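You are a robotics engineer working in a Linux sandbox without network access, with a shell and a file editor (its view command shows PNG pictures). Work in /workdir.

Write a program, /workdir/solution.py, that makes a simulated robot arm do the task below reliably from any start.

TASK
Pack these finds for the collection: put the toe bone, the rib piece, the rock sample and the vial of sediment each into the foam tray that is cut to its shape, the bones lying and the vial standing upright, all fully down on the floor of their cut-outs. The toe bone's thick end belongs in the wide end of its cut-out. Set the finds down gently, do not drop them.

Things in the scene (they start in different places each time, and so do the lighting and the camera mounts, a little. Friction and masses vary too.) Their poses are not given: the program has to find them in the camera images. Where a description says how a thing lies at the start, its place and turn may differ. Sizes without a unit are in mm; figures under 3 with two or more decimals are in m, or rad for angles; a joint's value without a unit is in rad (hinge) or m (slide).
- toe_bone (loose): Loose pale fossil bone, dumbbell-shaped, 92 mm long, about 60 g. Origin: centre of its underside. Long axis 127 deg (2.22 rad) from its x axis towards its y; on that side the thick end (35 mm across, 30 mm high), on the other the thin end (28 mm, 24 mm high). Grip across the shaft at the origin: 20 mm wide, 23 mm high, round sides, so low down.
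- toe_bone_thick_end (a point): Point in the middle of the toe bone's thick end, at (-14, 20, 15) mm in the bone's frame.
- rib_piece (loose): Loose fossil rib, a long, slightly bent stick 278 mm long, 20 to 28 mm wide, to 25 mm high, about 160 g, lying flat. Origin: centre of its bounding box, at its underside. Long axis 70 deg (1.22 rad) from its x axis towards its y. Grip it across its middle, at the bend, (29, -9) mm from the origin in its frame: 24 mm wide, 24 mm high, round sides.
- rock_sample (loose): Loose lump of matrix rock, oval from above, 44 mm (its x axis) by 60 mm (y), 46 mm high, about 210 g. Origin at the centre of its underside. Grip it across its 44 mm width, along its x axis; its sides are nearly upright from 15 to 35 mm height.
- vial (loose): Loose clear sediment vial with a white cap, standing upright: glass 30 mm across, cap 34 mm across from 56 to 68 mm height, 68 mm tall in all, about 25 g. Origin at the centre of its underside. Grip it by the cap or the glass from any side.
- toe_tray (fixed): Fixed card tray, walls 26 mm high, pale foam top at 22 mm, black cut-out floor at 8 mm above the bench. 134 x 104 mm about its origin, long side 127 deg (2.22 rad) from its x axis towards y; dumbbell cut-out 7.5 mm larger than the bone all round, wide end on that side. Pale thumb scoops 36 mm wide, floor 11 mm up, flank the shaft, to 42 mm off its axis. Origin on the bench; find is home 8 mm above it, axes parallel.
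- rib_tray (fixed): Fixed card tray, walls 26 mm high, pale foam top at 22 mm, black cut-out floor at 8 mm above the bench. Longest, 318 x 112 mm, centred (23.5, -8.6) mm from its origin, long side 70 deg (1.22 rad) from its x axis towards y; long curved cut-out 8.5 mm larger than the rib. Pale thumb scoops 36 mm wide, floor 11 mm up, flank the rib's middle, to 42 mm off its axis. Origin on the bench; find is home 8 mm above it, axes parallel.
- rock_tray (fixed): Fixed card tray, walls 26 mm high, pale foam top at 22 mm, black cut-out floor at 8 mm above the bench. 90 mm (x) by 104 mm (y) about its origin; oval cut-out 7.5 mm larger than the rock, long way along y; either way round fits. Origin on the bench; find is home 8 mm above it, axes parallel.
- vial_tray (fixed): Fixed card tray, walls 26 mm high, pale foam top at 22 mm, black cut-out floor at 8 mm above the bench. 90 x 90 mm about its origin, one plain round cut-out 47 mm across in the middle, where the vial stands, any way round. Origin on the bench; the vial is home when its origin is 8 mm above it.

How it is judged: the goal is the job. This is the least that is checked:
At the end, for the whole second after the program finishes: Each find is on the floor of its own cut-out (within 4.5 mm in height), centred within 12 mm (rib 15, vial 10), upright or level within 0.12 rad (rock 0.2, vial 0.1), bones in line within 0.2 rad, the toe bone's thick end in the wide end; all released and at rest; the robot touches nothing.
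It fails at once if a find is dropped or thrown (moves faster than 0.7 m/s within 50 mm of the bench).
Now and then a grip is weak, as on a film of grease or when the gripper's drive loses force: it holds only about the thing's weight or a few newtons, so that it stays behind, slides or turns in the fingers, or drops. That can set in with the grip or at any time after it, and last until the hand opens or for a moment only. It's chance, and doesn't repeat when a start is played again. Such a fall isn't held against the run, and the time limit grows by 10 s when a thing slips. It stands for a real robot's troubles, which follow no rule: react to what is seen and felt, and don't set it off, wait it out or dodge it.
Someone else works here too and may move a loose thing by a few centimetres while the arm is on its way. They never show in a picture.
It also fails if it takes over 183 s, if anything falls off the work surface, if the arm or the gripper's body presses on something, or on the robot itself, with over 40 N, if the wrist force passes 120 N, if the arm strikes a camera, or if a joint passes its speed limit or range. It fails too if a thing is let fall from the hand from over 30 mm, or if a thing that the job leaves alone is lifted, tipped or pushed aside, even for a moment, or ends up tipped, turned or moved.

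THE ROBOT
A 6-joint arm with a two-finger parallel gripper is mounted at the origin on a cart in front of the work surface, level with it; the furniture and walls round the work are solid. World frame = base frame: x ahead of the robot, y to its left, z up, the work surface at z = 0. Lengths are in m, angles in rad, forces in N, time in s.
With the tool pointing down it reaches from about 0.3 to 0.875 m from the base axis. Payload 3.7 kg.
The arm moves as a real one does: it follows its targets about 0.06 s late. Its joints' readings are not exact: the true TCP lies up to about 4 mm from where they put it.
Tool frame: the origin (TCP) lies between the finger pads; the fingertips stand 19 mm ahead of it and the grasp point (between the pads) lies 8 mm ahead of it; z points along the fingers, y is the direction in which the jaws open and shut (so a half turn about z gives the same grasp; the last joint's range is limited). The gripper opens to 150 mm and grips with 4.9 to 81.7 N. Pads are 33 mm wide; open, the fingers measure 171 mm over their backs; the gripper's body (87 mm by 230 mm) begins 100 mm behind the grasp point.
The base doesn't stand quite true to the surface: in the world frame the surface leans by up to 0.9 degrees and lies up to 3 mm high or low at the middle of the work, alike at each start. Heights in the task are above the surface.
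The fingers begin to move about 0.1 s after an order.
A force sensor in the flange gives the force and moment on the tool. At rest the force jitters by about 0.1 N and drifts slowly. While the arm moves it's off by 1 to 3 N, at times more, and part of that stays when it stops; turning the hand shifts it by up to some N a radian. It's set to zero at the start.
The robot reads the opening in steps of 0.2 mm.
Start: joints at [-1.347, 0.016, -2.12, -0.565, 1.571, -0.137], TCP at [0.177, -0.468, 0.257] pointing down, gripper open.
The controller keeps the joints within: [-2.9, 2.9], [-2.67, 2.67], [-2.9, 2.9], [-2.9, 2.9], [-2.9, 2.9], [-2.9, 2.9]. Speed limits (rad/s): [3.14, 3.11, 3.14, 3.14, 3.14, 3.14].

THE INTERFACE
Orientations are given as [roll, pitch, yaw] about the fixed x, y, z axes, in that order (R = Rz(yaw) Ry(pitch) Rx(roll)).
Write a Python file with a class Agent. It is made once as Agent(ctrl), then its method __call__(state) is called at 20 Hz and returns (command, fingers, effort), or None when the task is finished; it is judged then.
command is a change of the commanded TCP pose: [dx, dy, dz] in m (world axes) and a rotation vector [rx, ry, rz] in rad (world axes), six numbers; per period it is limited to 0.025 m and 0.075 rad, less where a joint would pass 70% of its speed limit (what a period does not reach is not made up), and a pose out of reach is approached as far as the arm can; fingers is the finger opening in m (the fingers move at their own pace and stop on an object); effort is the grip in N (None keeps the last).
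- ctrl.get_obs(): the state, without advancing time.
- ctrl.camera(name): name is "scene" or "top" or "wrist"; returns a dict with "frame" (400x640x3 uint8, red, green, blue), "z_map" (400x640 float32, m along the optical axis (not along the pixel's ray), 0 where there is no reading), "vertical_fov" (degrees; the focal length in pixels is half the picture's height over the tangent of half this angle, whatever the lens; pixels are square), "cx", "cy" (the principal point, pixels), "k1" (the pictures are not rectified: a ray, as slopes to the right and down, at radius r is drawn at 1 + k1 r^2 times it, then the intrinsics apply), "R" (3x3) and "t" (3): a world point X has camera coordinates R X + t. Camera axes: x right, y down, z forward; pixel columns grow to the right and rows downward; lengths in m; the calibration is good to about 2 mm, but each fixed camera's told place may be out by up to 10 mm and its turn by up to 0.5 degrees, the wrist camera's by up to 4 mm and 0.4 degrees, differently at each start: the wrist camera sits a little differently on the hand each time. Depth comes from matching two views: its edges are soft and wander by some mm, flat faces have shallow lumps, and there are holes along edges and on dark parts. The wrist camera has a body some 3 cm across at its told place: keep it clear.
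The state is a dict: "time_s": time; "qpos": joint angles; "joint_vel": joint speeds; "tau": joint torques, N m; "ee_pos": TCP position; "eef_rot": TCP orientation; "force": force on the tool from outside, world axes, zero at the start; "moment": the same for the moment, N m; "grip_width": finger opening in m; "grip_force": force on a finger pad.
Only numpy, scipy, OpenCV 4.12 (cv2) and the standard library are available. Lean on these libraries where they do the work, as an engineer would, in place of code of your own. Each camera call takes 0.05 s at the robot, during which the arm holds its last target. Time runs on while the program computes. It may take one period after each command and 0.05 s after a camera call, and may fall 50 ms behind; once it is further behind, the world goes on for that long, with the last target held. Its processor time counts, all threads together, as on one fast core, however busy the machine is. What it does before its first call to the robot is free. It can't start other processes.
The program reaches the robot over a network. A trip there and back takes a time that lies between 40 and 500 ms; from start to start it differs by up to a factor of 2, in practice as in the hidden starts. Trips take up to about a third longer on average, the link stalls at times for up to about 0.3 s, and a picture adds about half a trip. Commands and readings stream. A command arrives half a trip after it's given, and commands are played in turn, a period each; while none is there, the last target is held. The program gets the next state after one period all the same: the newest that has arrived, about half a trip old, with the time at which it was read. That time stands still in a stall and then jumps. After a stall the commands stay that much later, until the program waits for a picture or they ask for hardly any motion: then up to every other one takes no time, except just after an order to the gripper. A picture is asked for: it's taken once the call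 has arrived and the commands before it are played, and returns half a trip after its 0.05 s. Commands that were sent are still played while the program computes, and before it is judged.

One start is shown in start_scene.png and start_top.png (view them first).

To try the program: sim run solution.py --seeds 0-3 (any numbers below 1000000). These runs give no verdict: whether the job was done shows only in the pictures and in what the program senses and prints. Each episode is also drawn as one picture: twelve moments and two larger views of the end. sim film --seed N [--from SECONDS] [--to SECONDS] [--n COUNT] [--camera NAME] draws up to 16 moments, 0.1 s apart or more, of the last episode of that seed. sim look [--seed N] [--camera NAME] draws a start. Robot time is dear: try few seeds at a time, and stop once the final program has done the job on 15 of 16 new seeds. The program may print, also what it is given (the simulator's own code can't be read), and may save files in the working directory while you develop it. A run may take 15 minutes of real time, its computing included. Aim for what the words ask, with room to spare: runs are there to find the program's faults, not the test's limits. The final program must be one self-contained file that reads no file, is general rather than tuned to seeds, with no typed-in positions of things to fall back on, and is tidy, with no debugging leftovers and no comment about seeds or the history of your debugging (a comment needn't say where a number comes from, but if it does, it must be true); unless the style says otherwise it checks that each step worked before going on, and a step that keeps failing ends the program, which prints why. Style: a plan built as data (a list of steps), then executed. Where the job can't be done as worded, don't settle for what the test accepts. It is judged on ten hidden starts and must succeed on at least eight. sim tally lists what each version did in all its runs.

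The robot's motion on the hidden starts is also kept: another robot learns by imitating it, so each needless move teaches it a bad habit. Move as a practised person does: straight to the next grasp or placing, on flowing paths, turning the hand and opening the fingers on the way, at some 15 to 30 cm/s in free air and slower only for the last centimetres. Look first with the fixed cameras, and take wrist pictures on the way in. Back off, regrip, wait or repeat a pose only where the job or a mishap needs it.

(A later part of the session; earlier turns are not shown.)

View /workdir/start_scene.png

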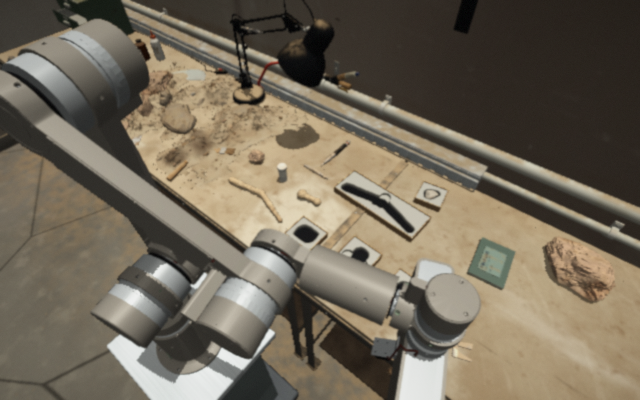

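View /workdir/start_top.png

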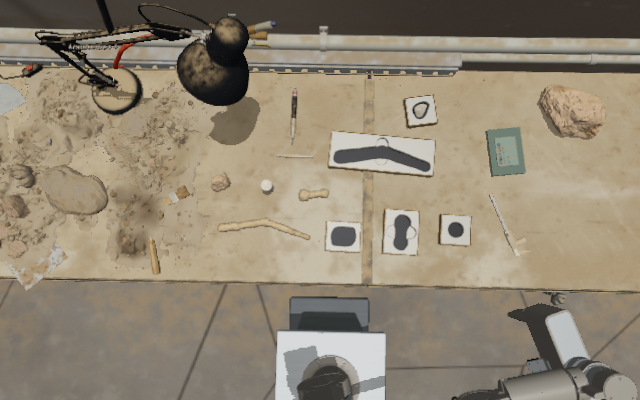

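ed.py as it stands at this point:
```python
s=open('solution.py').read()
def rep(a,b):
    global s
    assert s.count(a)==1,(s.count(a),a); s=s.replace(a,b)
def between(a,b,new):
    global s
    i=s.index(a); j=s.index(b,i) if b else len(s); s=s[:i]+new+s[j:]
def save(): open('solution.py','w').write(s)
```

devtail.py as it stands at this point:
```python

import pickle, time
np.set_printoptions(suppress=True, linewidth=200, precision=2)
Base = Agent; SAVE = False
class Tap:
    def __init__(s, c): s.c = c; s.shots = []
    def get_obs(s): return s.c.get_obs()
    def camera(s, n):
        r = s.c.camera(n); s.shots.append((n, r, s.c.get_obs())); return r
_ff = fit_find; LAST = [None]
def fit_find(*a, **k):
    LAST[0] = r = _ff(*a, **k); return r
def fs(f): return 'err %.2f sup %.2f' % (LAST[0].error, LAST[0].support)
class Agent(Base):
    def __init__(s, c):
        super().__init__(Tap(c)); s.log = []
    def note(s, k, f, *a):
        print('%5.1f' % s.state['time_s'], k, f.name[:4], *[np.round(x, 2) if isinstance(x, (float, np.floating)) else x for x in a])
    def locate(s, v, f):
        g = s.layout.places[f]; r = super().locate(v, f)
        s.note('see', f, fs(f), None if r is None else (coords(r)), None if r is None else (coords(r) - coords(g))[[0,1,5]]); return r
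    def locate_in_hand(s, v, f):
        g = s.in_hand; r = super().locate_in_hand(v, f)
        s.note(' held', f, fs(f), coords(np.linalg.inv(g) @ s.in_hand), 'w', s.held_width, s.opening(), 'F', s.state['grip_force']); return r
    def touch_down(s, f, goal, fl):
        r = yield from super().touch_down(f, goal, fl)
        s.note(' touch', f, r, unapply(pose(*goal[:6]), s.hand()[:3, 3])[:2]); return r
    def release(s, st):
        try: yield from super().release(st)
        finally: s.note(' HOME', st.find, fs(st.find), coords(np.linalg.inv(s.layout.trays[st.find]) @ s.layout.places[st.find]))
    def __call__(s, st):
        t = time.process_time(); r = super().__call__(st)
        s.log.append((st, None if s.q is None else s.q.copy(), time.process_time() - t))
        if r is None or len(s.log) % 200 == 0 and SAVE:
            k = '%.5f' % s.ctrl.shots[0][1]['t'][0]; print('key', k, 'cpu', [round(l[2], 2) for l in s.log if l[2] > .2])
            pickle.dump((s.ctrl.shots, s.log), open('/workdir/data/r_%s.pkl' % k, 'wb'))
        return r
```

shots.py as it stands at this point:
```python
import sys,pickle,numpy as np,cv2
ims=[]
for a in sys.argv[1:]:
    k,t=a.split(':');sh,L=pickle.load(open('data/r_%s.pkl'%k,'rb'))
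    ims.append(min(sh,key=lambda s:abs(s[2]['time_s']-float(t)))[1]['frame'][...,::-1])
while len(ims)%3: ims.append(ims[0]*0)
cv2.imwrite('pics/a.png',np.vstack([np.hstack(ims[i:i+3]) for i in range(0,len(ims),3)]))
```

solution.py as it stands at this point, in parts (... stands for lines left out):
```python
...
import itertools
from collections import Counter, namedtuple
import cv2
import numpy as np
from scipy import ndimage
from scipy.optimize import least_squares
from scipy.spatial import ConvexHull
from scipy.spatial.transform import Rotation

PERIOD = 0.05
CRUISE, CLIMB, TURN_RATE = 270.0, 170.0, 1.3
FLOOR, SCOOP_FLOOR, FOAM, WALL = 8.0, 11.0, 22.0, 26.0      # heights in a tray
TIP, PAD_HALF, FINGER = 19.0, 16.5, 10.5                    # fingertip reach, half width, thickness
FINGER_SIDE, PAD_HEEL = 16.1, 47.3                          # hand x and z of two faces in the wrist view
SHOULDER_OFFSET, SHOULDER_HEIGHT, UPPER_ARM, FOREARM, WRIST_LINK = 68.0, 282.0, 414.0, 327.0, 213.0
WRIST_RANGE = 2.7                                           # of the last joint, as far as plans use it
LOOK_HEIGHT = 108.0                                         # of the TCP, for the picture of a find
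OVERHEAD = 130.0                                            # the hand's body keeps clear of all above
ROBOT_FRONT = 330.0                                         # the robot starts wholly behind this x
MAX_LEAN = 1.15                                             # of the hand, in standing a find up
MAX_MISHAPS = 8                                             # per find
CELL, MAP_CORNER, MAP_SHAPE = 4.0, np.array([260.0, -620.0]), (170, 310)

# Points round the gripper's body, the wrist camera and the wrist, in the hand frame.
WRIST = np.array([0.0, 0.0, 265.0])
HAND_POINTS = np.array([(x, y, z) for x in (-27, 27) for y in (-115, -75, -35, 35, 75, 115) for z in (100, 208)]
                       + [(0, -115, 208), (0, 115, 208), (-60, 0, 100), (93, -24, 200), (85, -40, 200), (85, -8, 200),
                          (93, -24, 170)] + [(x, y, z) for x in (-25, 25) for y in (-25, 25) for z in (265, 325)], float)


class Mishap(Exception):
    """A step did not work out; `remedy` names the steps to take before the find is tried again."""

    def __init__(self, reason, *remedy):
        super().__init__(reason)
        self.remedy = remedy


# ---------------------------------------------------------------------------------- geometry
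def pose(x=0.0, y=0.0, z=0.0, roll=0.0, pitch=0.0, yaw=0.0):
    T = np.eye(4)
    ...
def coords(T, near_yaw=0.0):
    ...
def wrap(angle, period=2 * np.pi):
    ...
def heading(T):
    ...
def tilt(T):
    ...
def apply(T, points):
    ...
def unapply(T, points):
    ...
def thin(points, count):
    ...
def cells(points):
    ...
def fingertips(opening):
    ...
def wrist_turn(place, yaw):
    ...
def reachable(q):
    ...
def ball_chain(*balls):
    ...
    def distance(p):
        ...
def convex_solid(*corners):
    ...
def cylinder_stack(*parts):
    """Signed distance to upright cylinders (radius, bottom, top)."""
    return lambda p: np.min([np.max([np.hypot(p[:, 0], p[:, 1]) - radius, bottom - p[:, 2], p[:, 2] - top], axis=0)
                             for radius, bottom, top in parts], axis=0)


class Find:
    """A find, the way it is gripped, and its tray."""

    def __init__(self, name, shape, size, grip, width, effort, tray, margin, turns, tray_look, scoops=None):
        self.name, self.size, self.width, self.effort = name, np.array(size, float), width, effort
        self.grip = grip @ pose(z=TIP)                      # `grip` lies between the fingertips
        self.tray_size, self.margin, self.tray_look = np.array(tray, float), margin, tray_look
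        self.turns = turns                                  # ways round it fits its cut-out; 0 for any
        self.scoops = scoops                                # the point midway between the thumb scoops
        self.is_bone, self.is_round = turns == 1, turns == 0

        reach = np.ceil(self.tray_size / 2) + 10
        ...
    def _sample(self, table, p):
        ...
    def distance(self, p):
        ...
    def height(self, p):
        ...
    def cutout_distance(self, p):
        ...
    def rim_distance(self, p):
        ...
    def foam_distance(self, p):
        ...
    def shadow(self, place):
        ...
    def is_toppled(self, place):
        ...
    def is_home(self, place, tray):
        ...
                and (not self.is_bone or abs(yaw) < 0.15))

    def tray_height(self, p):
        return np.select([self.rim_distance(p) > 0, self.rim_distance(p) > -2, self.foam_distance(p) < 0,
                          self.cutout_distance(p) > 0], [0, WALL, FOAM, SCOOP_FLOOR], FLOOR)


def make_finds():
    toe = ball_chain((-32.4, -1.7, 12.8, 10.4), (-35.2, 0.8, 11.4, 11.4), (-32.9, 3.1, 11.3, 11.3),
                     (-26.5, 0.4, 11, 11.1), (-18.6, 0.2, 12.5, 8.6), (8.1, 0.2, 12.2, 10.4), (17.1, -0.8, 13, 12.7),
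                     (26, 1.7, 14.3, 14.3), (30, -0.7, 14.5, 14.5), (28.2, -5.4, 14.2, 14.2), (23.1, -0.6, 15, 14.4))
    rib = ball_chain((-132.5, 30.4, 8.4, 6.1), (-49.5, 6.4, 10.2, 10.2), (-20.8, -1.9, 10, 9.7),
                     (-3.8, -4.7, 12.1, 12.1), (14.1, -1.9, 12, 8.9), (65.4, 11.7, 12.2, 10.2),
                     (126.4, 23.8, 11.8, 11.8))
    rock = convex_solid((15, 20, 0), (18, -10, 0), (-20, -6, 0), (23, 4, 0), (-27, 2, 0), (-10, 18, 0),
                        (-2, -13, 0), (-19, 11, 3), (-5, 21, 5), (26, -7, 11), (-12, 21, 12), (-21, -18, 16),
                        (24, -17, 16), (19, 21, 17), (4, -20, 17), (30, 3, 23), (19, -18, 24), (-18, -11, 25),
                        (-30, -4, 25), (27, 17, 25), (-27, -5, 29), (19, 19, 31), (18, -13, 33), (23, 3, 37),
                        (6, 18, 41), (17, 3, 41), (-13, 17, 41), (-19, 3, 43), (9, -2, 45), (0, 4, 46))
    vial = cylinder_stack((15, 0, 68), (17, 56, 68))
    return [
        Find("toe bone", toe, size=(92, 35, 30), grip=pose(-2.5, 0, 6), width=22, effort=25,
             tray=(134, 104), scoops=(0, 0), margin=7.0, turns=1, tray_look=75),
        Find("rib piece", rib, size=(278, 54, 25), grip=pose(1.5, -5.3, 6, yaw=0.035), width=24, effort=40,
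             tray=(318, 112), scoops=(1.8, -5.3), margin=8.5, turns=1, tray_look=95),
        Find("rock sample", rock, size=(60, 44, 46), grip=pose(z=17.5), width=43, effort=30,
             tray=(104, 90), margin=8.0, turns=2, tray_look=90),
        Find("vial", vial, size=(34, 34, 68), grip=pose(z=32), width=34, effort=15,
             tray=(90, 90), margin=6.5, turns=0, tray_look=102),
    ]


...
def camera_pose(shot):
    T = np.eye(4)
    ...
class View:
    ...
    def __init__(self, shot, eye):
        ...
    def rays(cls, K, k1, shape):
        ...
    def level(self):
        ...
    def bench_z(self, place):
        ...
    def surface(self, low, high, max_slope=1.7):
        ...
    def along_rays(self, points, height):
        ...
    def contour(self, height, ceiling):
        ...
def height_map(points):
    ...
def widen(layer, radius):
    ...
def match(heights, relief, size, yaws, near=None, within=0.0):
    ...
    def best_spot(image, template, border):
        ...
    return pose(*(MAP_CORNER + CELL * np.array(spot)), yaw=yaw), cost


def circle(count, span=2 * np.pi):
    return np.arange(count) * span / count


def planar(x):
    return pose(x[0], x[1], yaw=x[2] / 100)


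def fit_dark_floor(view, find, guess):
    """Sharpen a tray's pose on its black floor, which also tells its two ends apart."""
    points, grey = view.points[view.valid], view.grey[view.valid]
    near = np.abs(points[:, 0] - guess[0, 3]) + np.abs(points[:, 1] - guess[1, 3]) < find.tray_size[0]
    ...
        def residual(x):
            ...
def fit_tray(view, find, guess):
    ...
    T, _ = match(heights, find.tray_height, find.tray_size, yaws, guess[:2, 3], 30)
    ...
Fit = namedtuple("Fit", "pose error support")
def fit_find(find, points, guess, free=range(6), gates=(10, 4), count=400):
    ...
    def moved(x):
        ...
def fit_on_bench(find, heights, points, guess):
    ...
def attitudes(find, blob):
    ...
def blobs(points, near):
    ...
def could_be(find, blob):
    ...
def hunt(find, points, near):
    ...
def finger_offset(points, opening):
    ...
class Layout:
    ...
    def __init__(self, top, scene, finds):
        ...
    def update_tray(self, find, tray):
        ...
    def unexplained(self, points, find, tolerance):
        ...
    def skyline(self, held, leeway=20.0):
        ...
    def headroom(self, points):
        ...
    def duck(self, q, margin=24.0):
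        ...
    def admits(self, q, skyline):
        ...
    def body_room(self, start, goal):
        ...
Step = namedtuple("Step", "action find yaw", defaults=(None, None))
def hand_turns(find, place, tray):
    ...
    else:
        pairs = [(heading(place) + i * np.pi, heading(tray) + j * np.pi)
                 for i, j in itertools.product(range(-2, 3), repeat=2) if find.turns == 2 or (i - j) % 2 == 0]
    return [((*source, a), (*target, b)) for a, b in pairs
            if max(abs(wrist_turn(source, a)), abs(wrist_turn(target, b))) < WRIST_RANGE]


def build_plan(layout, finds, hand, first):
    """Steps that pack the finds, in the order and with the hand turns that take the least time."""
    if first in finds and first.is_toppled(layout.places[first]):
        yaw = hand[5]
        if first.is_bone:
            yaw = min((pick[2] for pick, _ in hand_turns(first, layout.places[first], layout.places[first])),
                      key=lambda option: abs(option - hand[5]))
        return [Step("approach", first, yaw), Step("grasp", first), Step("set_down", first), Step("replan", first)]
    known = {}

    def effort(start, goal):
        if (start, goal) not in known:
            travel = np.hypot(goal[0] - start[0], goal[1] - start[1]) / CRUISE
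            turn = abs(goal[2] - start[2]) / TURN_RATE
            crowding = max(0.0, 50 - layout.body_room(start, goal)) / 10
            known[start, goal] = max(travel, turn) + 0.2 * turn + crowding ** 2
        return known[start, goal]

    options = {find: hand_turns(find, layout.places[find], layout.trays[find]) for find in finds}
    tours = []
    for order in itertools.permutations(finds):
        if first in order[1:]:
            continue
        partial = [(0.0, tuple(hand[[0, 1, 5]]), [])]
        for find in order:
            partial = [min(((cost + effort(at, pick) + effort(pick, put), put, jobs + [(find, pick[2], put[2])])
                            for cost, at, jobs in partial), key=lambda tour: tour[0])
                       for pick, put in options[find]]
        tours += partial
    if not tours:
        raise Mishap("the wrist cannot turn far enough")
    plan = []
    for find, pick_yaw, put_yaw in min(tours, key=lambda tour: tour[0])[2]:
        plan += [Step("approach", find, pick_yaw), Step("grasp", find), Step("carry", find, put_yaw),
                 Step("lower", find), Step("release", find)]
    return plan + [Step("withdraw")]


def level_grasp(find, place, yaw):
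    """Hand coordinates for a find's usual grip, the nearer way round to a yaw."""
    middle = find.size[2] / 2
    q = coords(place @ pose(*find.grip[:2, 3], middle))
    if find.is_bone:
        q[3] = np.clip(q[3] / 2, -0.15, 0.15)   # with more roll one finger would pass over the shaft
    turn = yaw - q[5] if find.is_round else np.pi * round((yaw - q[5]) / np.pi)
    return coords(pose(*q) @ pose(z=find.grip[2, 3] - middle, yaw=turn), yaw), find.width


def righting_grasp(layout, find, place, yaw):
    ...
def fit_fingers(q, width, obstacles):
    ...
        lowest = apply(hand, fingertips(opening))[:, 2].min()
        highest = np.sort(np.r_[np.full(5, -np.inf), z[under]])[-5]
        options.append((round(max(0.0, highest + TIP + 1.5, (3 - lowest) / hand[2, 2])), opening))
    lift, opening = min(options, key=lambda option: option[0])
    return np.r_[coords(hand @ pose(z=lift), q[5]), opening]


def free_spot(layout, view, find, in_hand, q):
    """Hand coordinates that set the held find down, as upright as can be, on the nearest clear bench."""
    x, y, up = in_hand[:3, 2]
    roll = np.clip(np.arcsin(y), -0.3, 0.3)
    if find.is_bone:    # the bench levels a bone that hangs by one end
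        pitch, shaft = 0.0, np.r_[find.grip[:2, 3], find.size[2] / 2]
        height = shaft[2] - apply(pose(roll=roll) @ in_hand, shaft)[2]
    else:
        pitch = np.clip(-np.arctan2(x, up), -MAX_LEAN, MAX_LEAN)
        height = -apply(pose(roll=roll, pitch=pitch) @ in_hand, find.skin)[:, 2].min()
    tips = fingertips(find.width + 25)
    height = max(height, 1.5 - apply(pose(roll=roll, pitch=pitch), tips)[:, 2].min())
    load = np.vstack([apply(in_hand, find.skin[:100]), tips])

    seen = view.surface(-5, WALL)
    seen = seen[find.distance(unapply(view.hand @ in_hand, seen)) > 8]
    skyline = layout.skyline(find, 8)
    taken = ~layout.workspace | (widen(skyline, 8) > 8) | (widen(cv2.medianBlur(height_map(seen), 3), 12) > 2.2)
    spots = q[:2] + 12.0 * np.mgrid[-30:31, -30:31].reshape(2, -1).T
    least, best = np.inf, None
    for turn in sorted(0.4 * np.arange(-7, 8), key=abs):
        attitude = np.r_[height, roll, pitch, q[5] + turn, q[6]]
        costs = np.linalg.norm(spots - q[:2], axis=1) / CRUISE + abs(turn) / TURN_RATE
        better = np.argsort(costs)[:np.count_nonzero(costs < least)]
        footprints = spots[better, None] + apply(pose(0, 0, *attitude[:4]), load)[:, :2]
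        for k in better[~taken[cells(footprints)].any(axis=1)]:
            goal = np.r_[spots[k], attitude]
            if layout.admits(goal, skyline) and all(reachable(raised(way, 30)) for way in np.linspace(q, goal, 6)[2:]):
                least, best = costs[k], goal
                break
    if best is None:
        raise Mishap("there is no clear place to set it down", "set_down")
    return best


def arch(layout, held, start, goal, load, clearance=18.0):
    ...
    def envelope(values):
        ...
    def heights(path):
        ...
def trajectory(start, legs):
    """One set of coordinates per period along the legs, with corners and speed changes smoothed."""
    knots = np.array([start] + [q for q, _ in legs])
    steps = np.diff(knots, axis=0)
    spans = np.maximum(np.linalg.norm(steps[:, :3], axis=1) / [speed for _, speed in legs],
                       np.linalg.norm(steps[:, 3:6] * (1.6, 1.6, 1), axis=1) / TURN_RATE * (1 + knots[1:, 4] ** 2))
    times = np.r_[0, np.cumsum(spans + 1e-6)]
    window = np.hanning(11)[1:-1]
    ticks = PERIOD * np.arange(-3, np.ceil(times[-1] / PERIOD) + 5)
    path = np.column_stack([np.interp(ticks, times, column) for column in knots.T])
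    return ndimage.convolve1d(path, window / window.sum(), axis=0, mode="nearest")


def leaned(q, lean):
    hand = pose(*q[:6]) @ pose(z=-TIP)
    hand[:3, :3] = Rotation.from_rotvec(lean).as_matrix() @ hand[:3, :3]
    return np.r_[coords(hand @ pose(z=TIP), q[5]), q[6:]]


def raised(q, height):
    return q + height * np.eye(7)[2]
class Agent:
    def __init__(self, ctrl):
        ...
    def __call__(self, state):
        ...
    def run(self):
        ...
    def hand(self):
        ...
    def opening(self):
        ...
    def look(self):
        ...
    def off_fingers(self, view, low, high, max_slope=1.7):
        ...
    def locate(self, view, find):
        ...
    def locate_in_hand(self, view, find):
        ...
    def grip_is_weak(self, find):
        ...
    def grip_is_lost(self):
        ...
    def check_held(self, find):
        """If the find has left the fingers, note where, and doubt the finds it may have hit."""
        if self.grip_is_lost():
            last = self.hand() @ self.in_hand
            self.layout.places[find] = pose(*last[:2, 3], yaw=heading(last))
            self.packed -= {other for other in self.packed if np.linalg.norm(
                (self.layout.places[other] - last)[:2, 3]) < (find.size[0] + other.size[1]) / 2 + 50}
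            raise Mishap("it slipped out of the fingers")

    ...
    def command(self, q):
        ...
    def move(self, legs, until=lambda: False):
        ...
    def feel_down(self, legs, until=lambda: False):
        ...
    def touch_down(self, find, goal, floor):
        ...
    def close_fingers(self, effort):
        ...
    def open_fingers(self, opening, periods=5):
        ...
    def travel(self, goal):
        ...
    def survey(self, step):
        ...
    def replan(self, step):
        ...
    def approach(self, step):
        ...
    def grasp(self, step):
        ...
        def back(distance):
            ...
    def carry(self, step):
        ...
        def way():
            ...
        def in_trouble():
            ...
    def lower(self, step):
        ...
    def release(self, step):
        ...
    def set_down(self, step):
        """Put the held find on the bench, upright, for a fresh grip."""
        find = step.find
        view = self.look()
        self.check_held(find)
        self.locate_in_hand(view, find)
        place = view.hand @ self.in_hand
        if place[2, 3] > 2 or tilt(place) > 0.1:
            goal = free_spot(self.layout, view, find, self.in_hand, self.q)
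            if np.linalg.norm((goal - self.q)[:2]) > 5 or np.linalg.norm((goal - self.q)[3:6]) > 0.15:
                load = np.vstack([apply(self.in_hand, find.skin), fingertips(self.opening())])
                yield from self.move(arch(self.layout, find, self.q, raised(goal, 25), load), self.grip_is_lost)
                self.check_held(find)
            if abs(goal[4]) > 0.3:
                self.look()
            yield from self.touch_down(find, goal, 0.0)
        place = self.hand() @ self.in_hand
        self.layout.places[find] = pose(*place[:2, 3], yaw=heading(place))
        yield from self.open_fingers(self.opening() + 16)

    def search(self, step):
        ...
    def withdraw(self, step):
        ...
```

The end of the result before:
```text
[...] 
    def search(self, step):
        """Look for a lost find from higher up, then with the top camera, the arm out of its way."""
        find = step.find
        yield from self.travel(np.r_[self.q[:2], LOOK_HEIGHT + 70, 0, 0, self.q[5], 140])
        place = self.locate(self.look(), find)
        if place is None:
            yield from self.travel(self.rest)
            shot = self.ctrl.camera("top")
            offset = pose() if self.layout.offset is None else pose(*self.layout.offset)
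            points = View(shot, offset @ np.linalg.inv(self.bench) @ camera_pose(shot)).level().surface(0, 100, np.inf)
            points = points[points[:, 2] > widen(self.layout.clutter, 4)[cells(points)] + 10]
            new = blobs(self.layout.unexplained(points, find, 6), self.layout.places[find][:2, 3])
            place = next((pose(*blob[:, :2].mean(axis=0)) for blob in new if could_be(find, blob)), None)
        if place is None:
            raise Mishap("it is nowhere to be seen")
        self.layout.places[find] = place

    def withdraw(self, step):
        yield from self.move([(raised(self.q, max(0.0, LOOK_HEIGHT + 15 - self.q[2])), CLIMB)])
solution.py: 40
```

```bash
cd /workdir; cat > e12.py <<'E'
from ed import *
between("PERIOD = 0.05","class Mishap",'''PERIOD = 0.05
CRUISE, CLIMB, TURN_RATE, FINGER_RATE = 270.0, 170.0, 1.3, 150.0    # per second
FLOOR, SCOOP_FLOOR, FOAM, WALL = 8.0, 11.0, 22.0, 26.0      # heights in a tray
TIP, PAD_HALF, FINGER = 19.0, 16.5, 10.5                    # fingertip reach, half width, thickness
FINGER_SIDE, PAD_HEEL = 16.1, 47.3                          # hand x and z of two faces in the wrist view
SHOULDER_OFFSET, SHOULDER_HEIGHT, UPPER_ARM, FOREARM, WRIST_LINK = 68.0, 282.0, 414.0, 327.0, 213.0
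WRIST_RANGE = 2.8                                           # of the last joint, as far as plans use it
LOOK_HEIGHT = 108.0                                         # of the TCP, for the picture of a find
OVERHEAD = 130.0                                            # things above this are passed by, not over
ROBOT_FRONT = 330.0                                         # the robot starts wholly behind this x
MAX_LEAN = 1.15                                             # of the hand, in standing a find up
MAX_MISHAPS = 8                                             # per find
CELL, MAP_CORNER, MAP_SHAPE = 4.0, np.array([260.0, -620.0]), (170, 310)    # the grid of the maps

# Points round the gripper's body, the wrist camera and the wrist, in the hand frame.
BODY_POINTS = ([(x, y, z) for x in (-27, 27) for y in (-115, -75, -35, 35, 75, 115) for z in (100, 208)]
               + [(0, -115, 208), (0, 115, 208), (-60, 0, 100)])
CAMERA_POINTS = [(93, -24, 200), (85, -40, 200), (85, -8, 200), (93, -24, 170)]
WRIST_POINTS = [(x, y, z) for x in (-25, 25) for y in (-25, 25) for z in (265, 325)]
HAND_POINTS = np.array(BODY_POINTS + CAMERA_POINTS + WRIST_POINTS, float)
WRIST = np.array([0.0, 0.0, 265.0])                         # where the last two joints' axes meet


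''')
rep("q = coords(place @ pose(*find.grip[:2, 3], middle))","q = coords(place @ pose(*find.grip[:2, 3], middle, yaw=heading(find.grip)))")
between("def build_plan(","    known = {}",'''def regrip_plan(layout, find, hand):
    """Steps that set a find down afresh: upright if it has toppled, else turned part of the way to its tray."""
    place, pick_yaw, put_yaw = layout.places[find], hand[5], None
    if find.is_bone:
        pick_yaw = min((pick for pick, _ in hand_turns(find, place, place)),
                       key=lambda pick: abs(wrist_turn(pick, pick[2])) / 2 + abs(pick[2] - hand[5]))[2]
    if not find.is_toppled(place):
        put_yaw = pick_yaw + np.copysign(1.2, wrap(heading(layout.trays[find]) - heading(place)))
    return [Step("approach", find, pick_yaw), Step("grasp", find), Step("set_down", find, put_yaw),
            Step("replan", find)]


def build_plan(layout, finds, hand, first):
    """Steps that pack the finds, `first` first, in the order and with the hand turns that take the least time."""
    options = {find: hand_turns(find, layout.places[find], layout.trays[find]) for find in finds}
    for find in finds:
        if find.is_toppled(layout.places[find]) or not options[find]:
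            return regrip_plan(layout, find, hand)
''')
rep('''    options = {find: hand_turns(find, layout.places[find], layout.trays[find]) for find in finds}
    tours''','''    tours''')
rep('''    if not tours:
        raise Mishap("the wrist cannot turn far enough")
''','')
rep('''            known[start, goal] = max(travel, turn) + 0.2 * turn + crowding ** 2''','''            strain = max(0.0, abs(wrist_turn(goal, goal[2])) - WRIST_RANGE + 0.2) * 5
            known[start, goal] = max(travel, turn) + 0.2 * turn + crowding ** 2 + strain''')
rep("def free_spot(layout, view, find, in_hand, q):","def free_spot(layout, view, find, in_hand, q, yaw):")
rep("pitch, q[5] + turn, q[6]]","pitch, yaw + turn, q[6]]")
rep('''        if place[2, 3] > 2 or tilt(place) > 0.1:
            goal = free_spot(self.layout, view, find, self.in_hand, self.q)''','''        yaw = self.q[5] if step.yaw is None else step.yaw
        if place[2, 3] > 2 or tilt(place) > 0.1 or abs(yaw - self.q[5]) > 0.2:
            goal = free_spot(self.layout, view, find, self.in_hand, self.q, yaw)''')
between("    spans = np.maximum(","    times = ",'''    spans = np.max([np.linalg.norm(steps[:, :3], axis=1) / [speed for _, speed in legs],
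                    np.linalg.norm(steps[:, 3:6] * (1.6, 1.6, 1), axis=1) / TURN_RATE * (1 + knots[1:, 4] ** 2),
                    np.abs(steps[:, 6]) / FINGER_RATE], axis=0)
''')
rep('''def leaned(q, lean):
''','''def leaned(q, lean):
    """Coordinates turned about the fingertips by a rotation vector."""
''')
rep('''def planar(x):
''','''def planar(x):
    """A level pose from a fit's unknowns, whose yaw is scaled to weigh like a length."""
''')
rep('''    """A find, the way it is gripped, and its tray."""
''','''    """A find, the way it is gripped, and its tray.

    `width` and `effort` are the grip's, `margin` is the cut-out's play round the find's outline, and
    `tray_look` is the TCP's height for the picture of the tray.
    """
''')
rep('''def make_finds():
''','''def make_finds():
    """The four finds. The shapes of the bones and the rock are fitted to wrist-camera depth."""
''')
save()
E
python3 e12.py; awk 'length>120{print FNR}' solution.py; python3 -m pyflakes solution.py 2>&1 | head; (cat solution.py devtail.py; echo "WRIST_RANGE=2.4") > st.py; sim run st.py --seeds 9 | grep -v drawn; cat > pl.py <<'E'
import sys,pickle,numpy as np,cv2
sh,L=pickle.load(open('data/r_%s.pkl'%sys.argv[1],'rb'))
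t,i=np.unique([l[0]['time_s'] for l in L],return_index=True);p=np.array([L[k][0]['ee_pos'] for k in i])*1000;w=np.array([L[k][0]['grip_width'] for k in i])*1000
v=np.r_[0,np.linalg.norm(np.diff(p,axis=0),axis=1)/np.diff(t)]
im=np.full((640,1900,3),255,np.uint8)
for y in range(0,301,50): cv2.line(im,(0,630-2*y),(1900,630-2*y),(220,220,220))
for y,c in((v,(0,0,255)),(p[:,2],(255,0,0)),(w,(0,160,0))): cv2.polylines(im,[np.c_[t/t[-1]*1890,630-2*y].astype(np.int32)],False,c,1,cv2.LINE_AA)
cv2.imwrite('pics/a.png',im)
E
python3 pl.py 0.02540
```

View /workdir/pics/a.png

```text
seed 9: ran (49.81 s, 0.62 s of it while the program computed)
  peaks (forces smoothed over 0.04 s; joint_speed as a share of its limit): {'wrist_N': 16.63, 'joint_speed': 0.31}; upsets: ['toe_bone was moved 22 mm at 6.2 s']
  printed:
      5.3 see rib  err 0.41 sup 0.61 [427.35 256.26   0.     0.    -0.     1.66] [-12.65  -7.74  -0.01]
      9.7  held rib  err 0.40 sup 0.54 [ 0.76 -0.5   0.22  0.04 -0.01 -0.  ] w 24.96 24.74 F 39.33
     12.3  touch rib  0.69 [-0.27  0.29]
     13.0  HOME rib  err 0.41 sup 0.58 [ 1.36 -0.44  7.99  0.    0.   -0.  ]
     15.6 see rock err 0.33 sup 0.62 [513.08 253.87   0.     0.    -0.     2.68] [ 0.64 -0.94  0.17]
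    17.6 s, carry (rock sample): the grip is weak
    18.1 s, set_down (rock sample): it slipped out of the fingers
     19.7 see rock err 0.34 sup 0.56 [511.35 252.71  -0.     0.    -0.     2.85] [-1.2   3.27  0.19]
     23.3  held rock err 0.33 sup 0.68 [ 0.73  0.01  0.09  0.   -0.02  0.  ] w 42.1 41.88 F 27.65
     25.4  touch rock 0.15 [ 0.02 -0.07]
     26.1  HOME rock err 0.33 sup 0.69 [ 0.06 -0.41  8.1   0.   -0.01  0.01]
     28.6 see vial err 0.40 sup 0.85 [587.15 300.54   0.     0.    -0.     0.  ] [-1.28 -2.28  0.  ]
     33.4  held vial err 0.22 sup 0.97 [0.42 0.43 0.46 0.01 0.   0.  ] w 32.98 32.98 F 15.0
     35.3  touch vial 0.45 [0.28 0.01]
     36.0  HOME vial err 0.21 sup 0.97 [-0.16  1.2   8.46  0.    0.01 -1.74]
     38.8 see toe  err 0.30 sup 0.81 [560.87 112.34   0.     0.    -0.    -2.6 ] [-15.57 -10.48  -0.14]
     44.1  held toe  err 0.28 sup 0.72 [ 0.43  0.81 -0.09 -0.01 -0.   -0.  ] w 22.13 21.92 F 22.94
     46.6  touch toe  -0.06 [0.06 0.37]
     47.3  HOME toe  err 0.25 sup 0.86 [ 3.06 -0.75  8.05 -0.02  0.    0.  ]
    All four finds are packed.
    key 0.02540 cpu [1.09]
1 run
```

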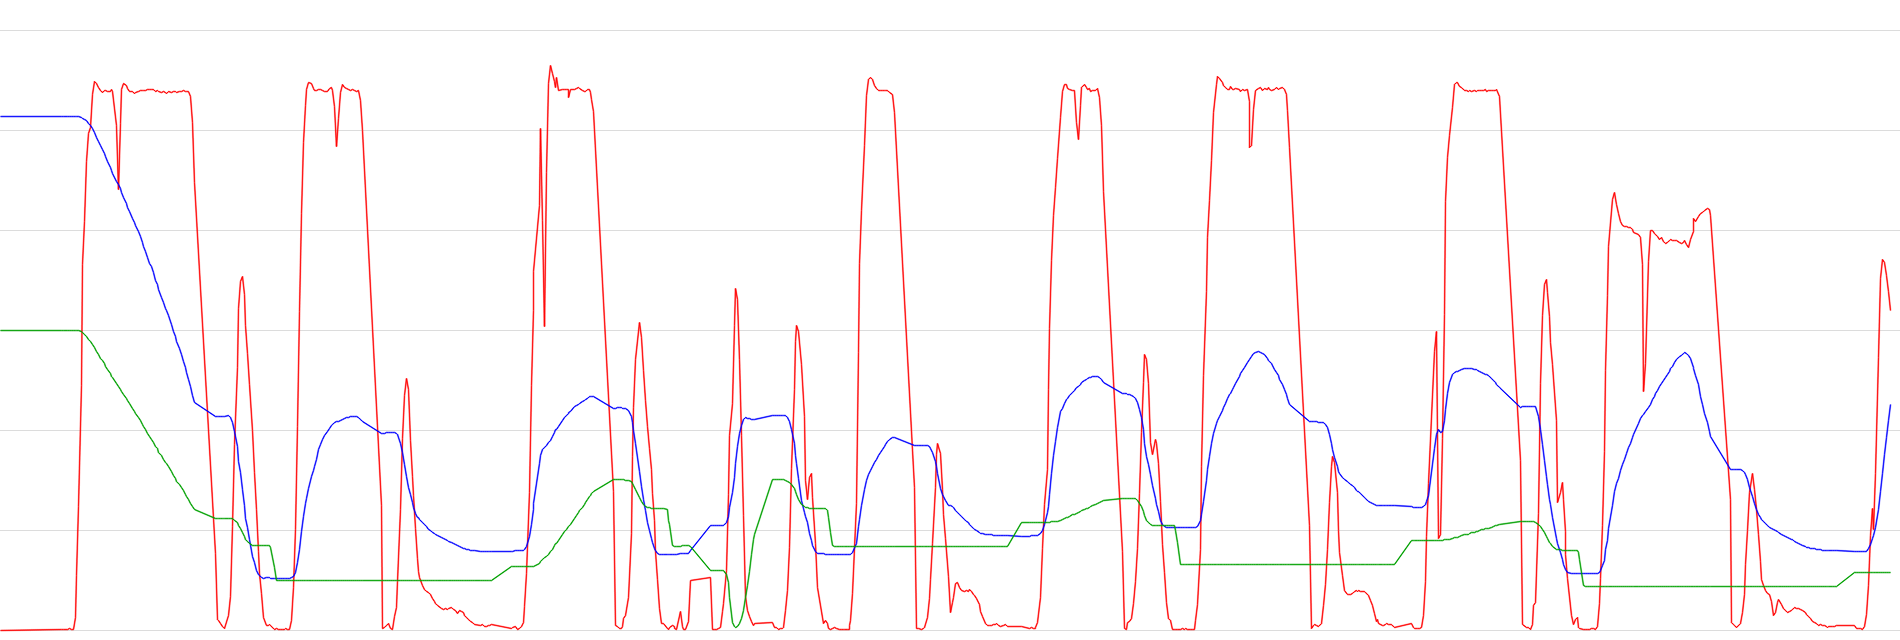

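```bash
cd /workdir; cat > e13.py <<'E'
from ed import *
rep('''            raise Mishap("it slipped out of the fingers")''','''            self.q[6] = self.held_width + 6
            raise Mishap("it slipped out of the fingers")''')
rep("left the fingers, note where, and doubt","left the fingers, open them, note the place, and doubt")
save()
E
python3 e13.py; (cat solution.py devtail.py; echo "WRIST_RANGE=2.15") > st.py; sim run st.py --seeds 9 | grep -v drawn
```

```text
seed 9: ran (55.87 s, 0.6 s of it while the program computed)
  peaks (forces smoothed over 0.04 s; joint_speed as a share of its limit): {'wrist_N': 18.7, 'joint_speed': 0.42}; upsets: ['toe_bone was moved 22 mm at 4.1 s']
  printed:
      5.1 see toe  err 0.30 sup 0.82 [560.51 112.32   0.     0.    -0.    -2.61] [-27.49 -15.68  -0.15]
      7.2  held toe  err 0.24 sup 0.75 [ 0.15  0.87  0.02 -0.01  0.    0.01] w 22.57 21.7 F 22.77
     11.2  touch toe  0.07 [-0.66 -0.74]
     14.9 see toe  err 0.28 sup 0.84 [565.3  109.48   0.     0.    -0.    -1.25] [-0.56 -1.04 -0.  ]
     19.4  held toe  err 0.29 sup 0.81 [-0.4  -0.35 -0.12 -0.03 -0.01 -0.01] w 23.22 23.22 F 22.94
     21.9  touch toe  0.02 [ 0.23 -0.09]
     22.6  HOME toe  err 0.26 sup 0.84 [ 2.2  -0.5   8.01 -0.01  0.    0.  ]
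     26.3 see vial err 0.39 sup 0.88 [587.   300.08   0.     0.    -0.     0.  ] [-3.79 -2.08  0.  ]
     31.1  held vial err 0.21 sup 1.00 [ 0.35  1.13  0.48  0.02 -0.   -0.  ] w 32.98 32.98 F 15.0
     33.0  touch vial 0.42 [0. 0.]
     33.8  HOME vial err 0.21 sup 0.95 [-0.3   0.82  8.47 -0.    0.01 -1.74]
     36.9 see rock err 0.33 sup 0.65 [512.94 253.89   0.     0.    -0.     2.69] [-1.86 -0.28  0.18]
     40.6  held rock err 0.36 sup 0.66 [ 0.4  -0.05  0.03  0.   -0.02 -0.01] w 42.1 42.1 F 27.85
     42.8  touch rock 0.18 [ 0.08 -0.07]
     43.5  HOME rock err 0.33 sup 0.71 [ 0.45  0.24  8.08  0.   -0.02 -0.  ]
     45.6 see rib  err 0.44 sup 0.71 [427.41 256.25   0.     0.    -0.     1.66] [-3.39 -1.91 -0.01]
     50.0  held rib  err 0.40 sup 0.54 [ 0.54 -0.69  0.21  0.04 -0.01 -0.  ] w 25.17 24.74 F 39.29
     52.7  touch rib  0.6 [-0.27  0.37]
     53.4  HOME rib  err 0.40 sup 0.57 [ 1.3   0.58  8.    0.01 -0.   -0.  ]
    All four finds are packed.
    key 0.02540 cpu [0.94]
1 run
```

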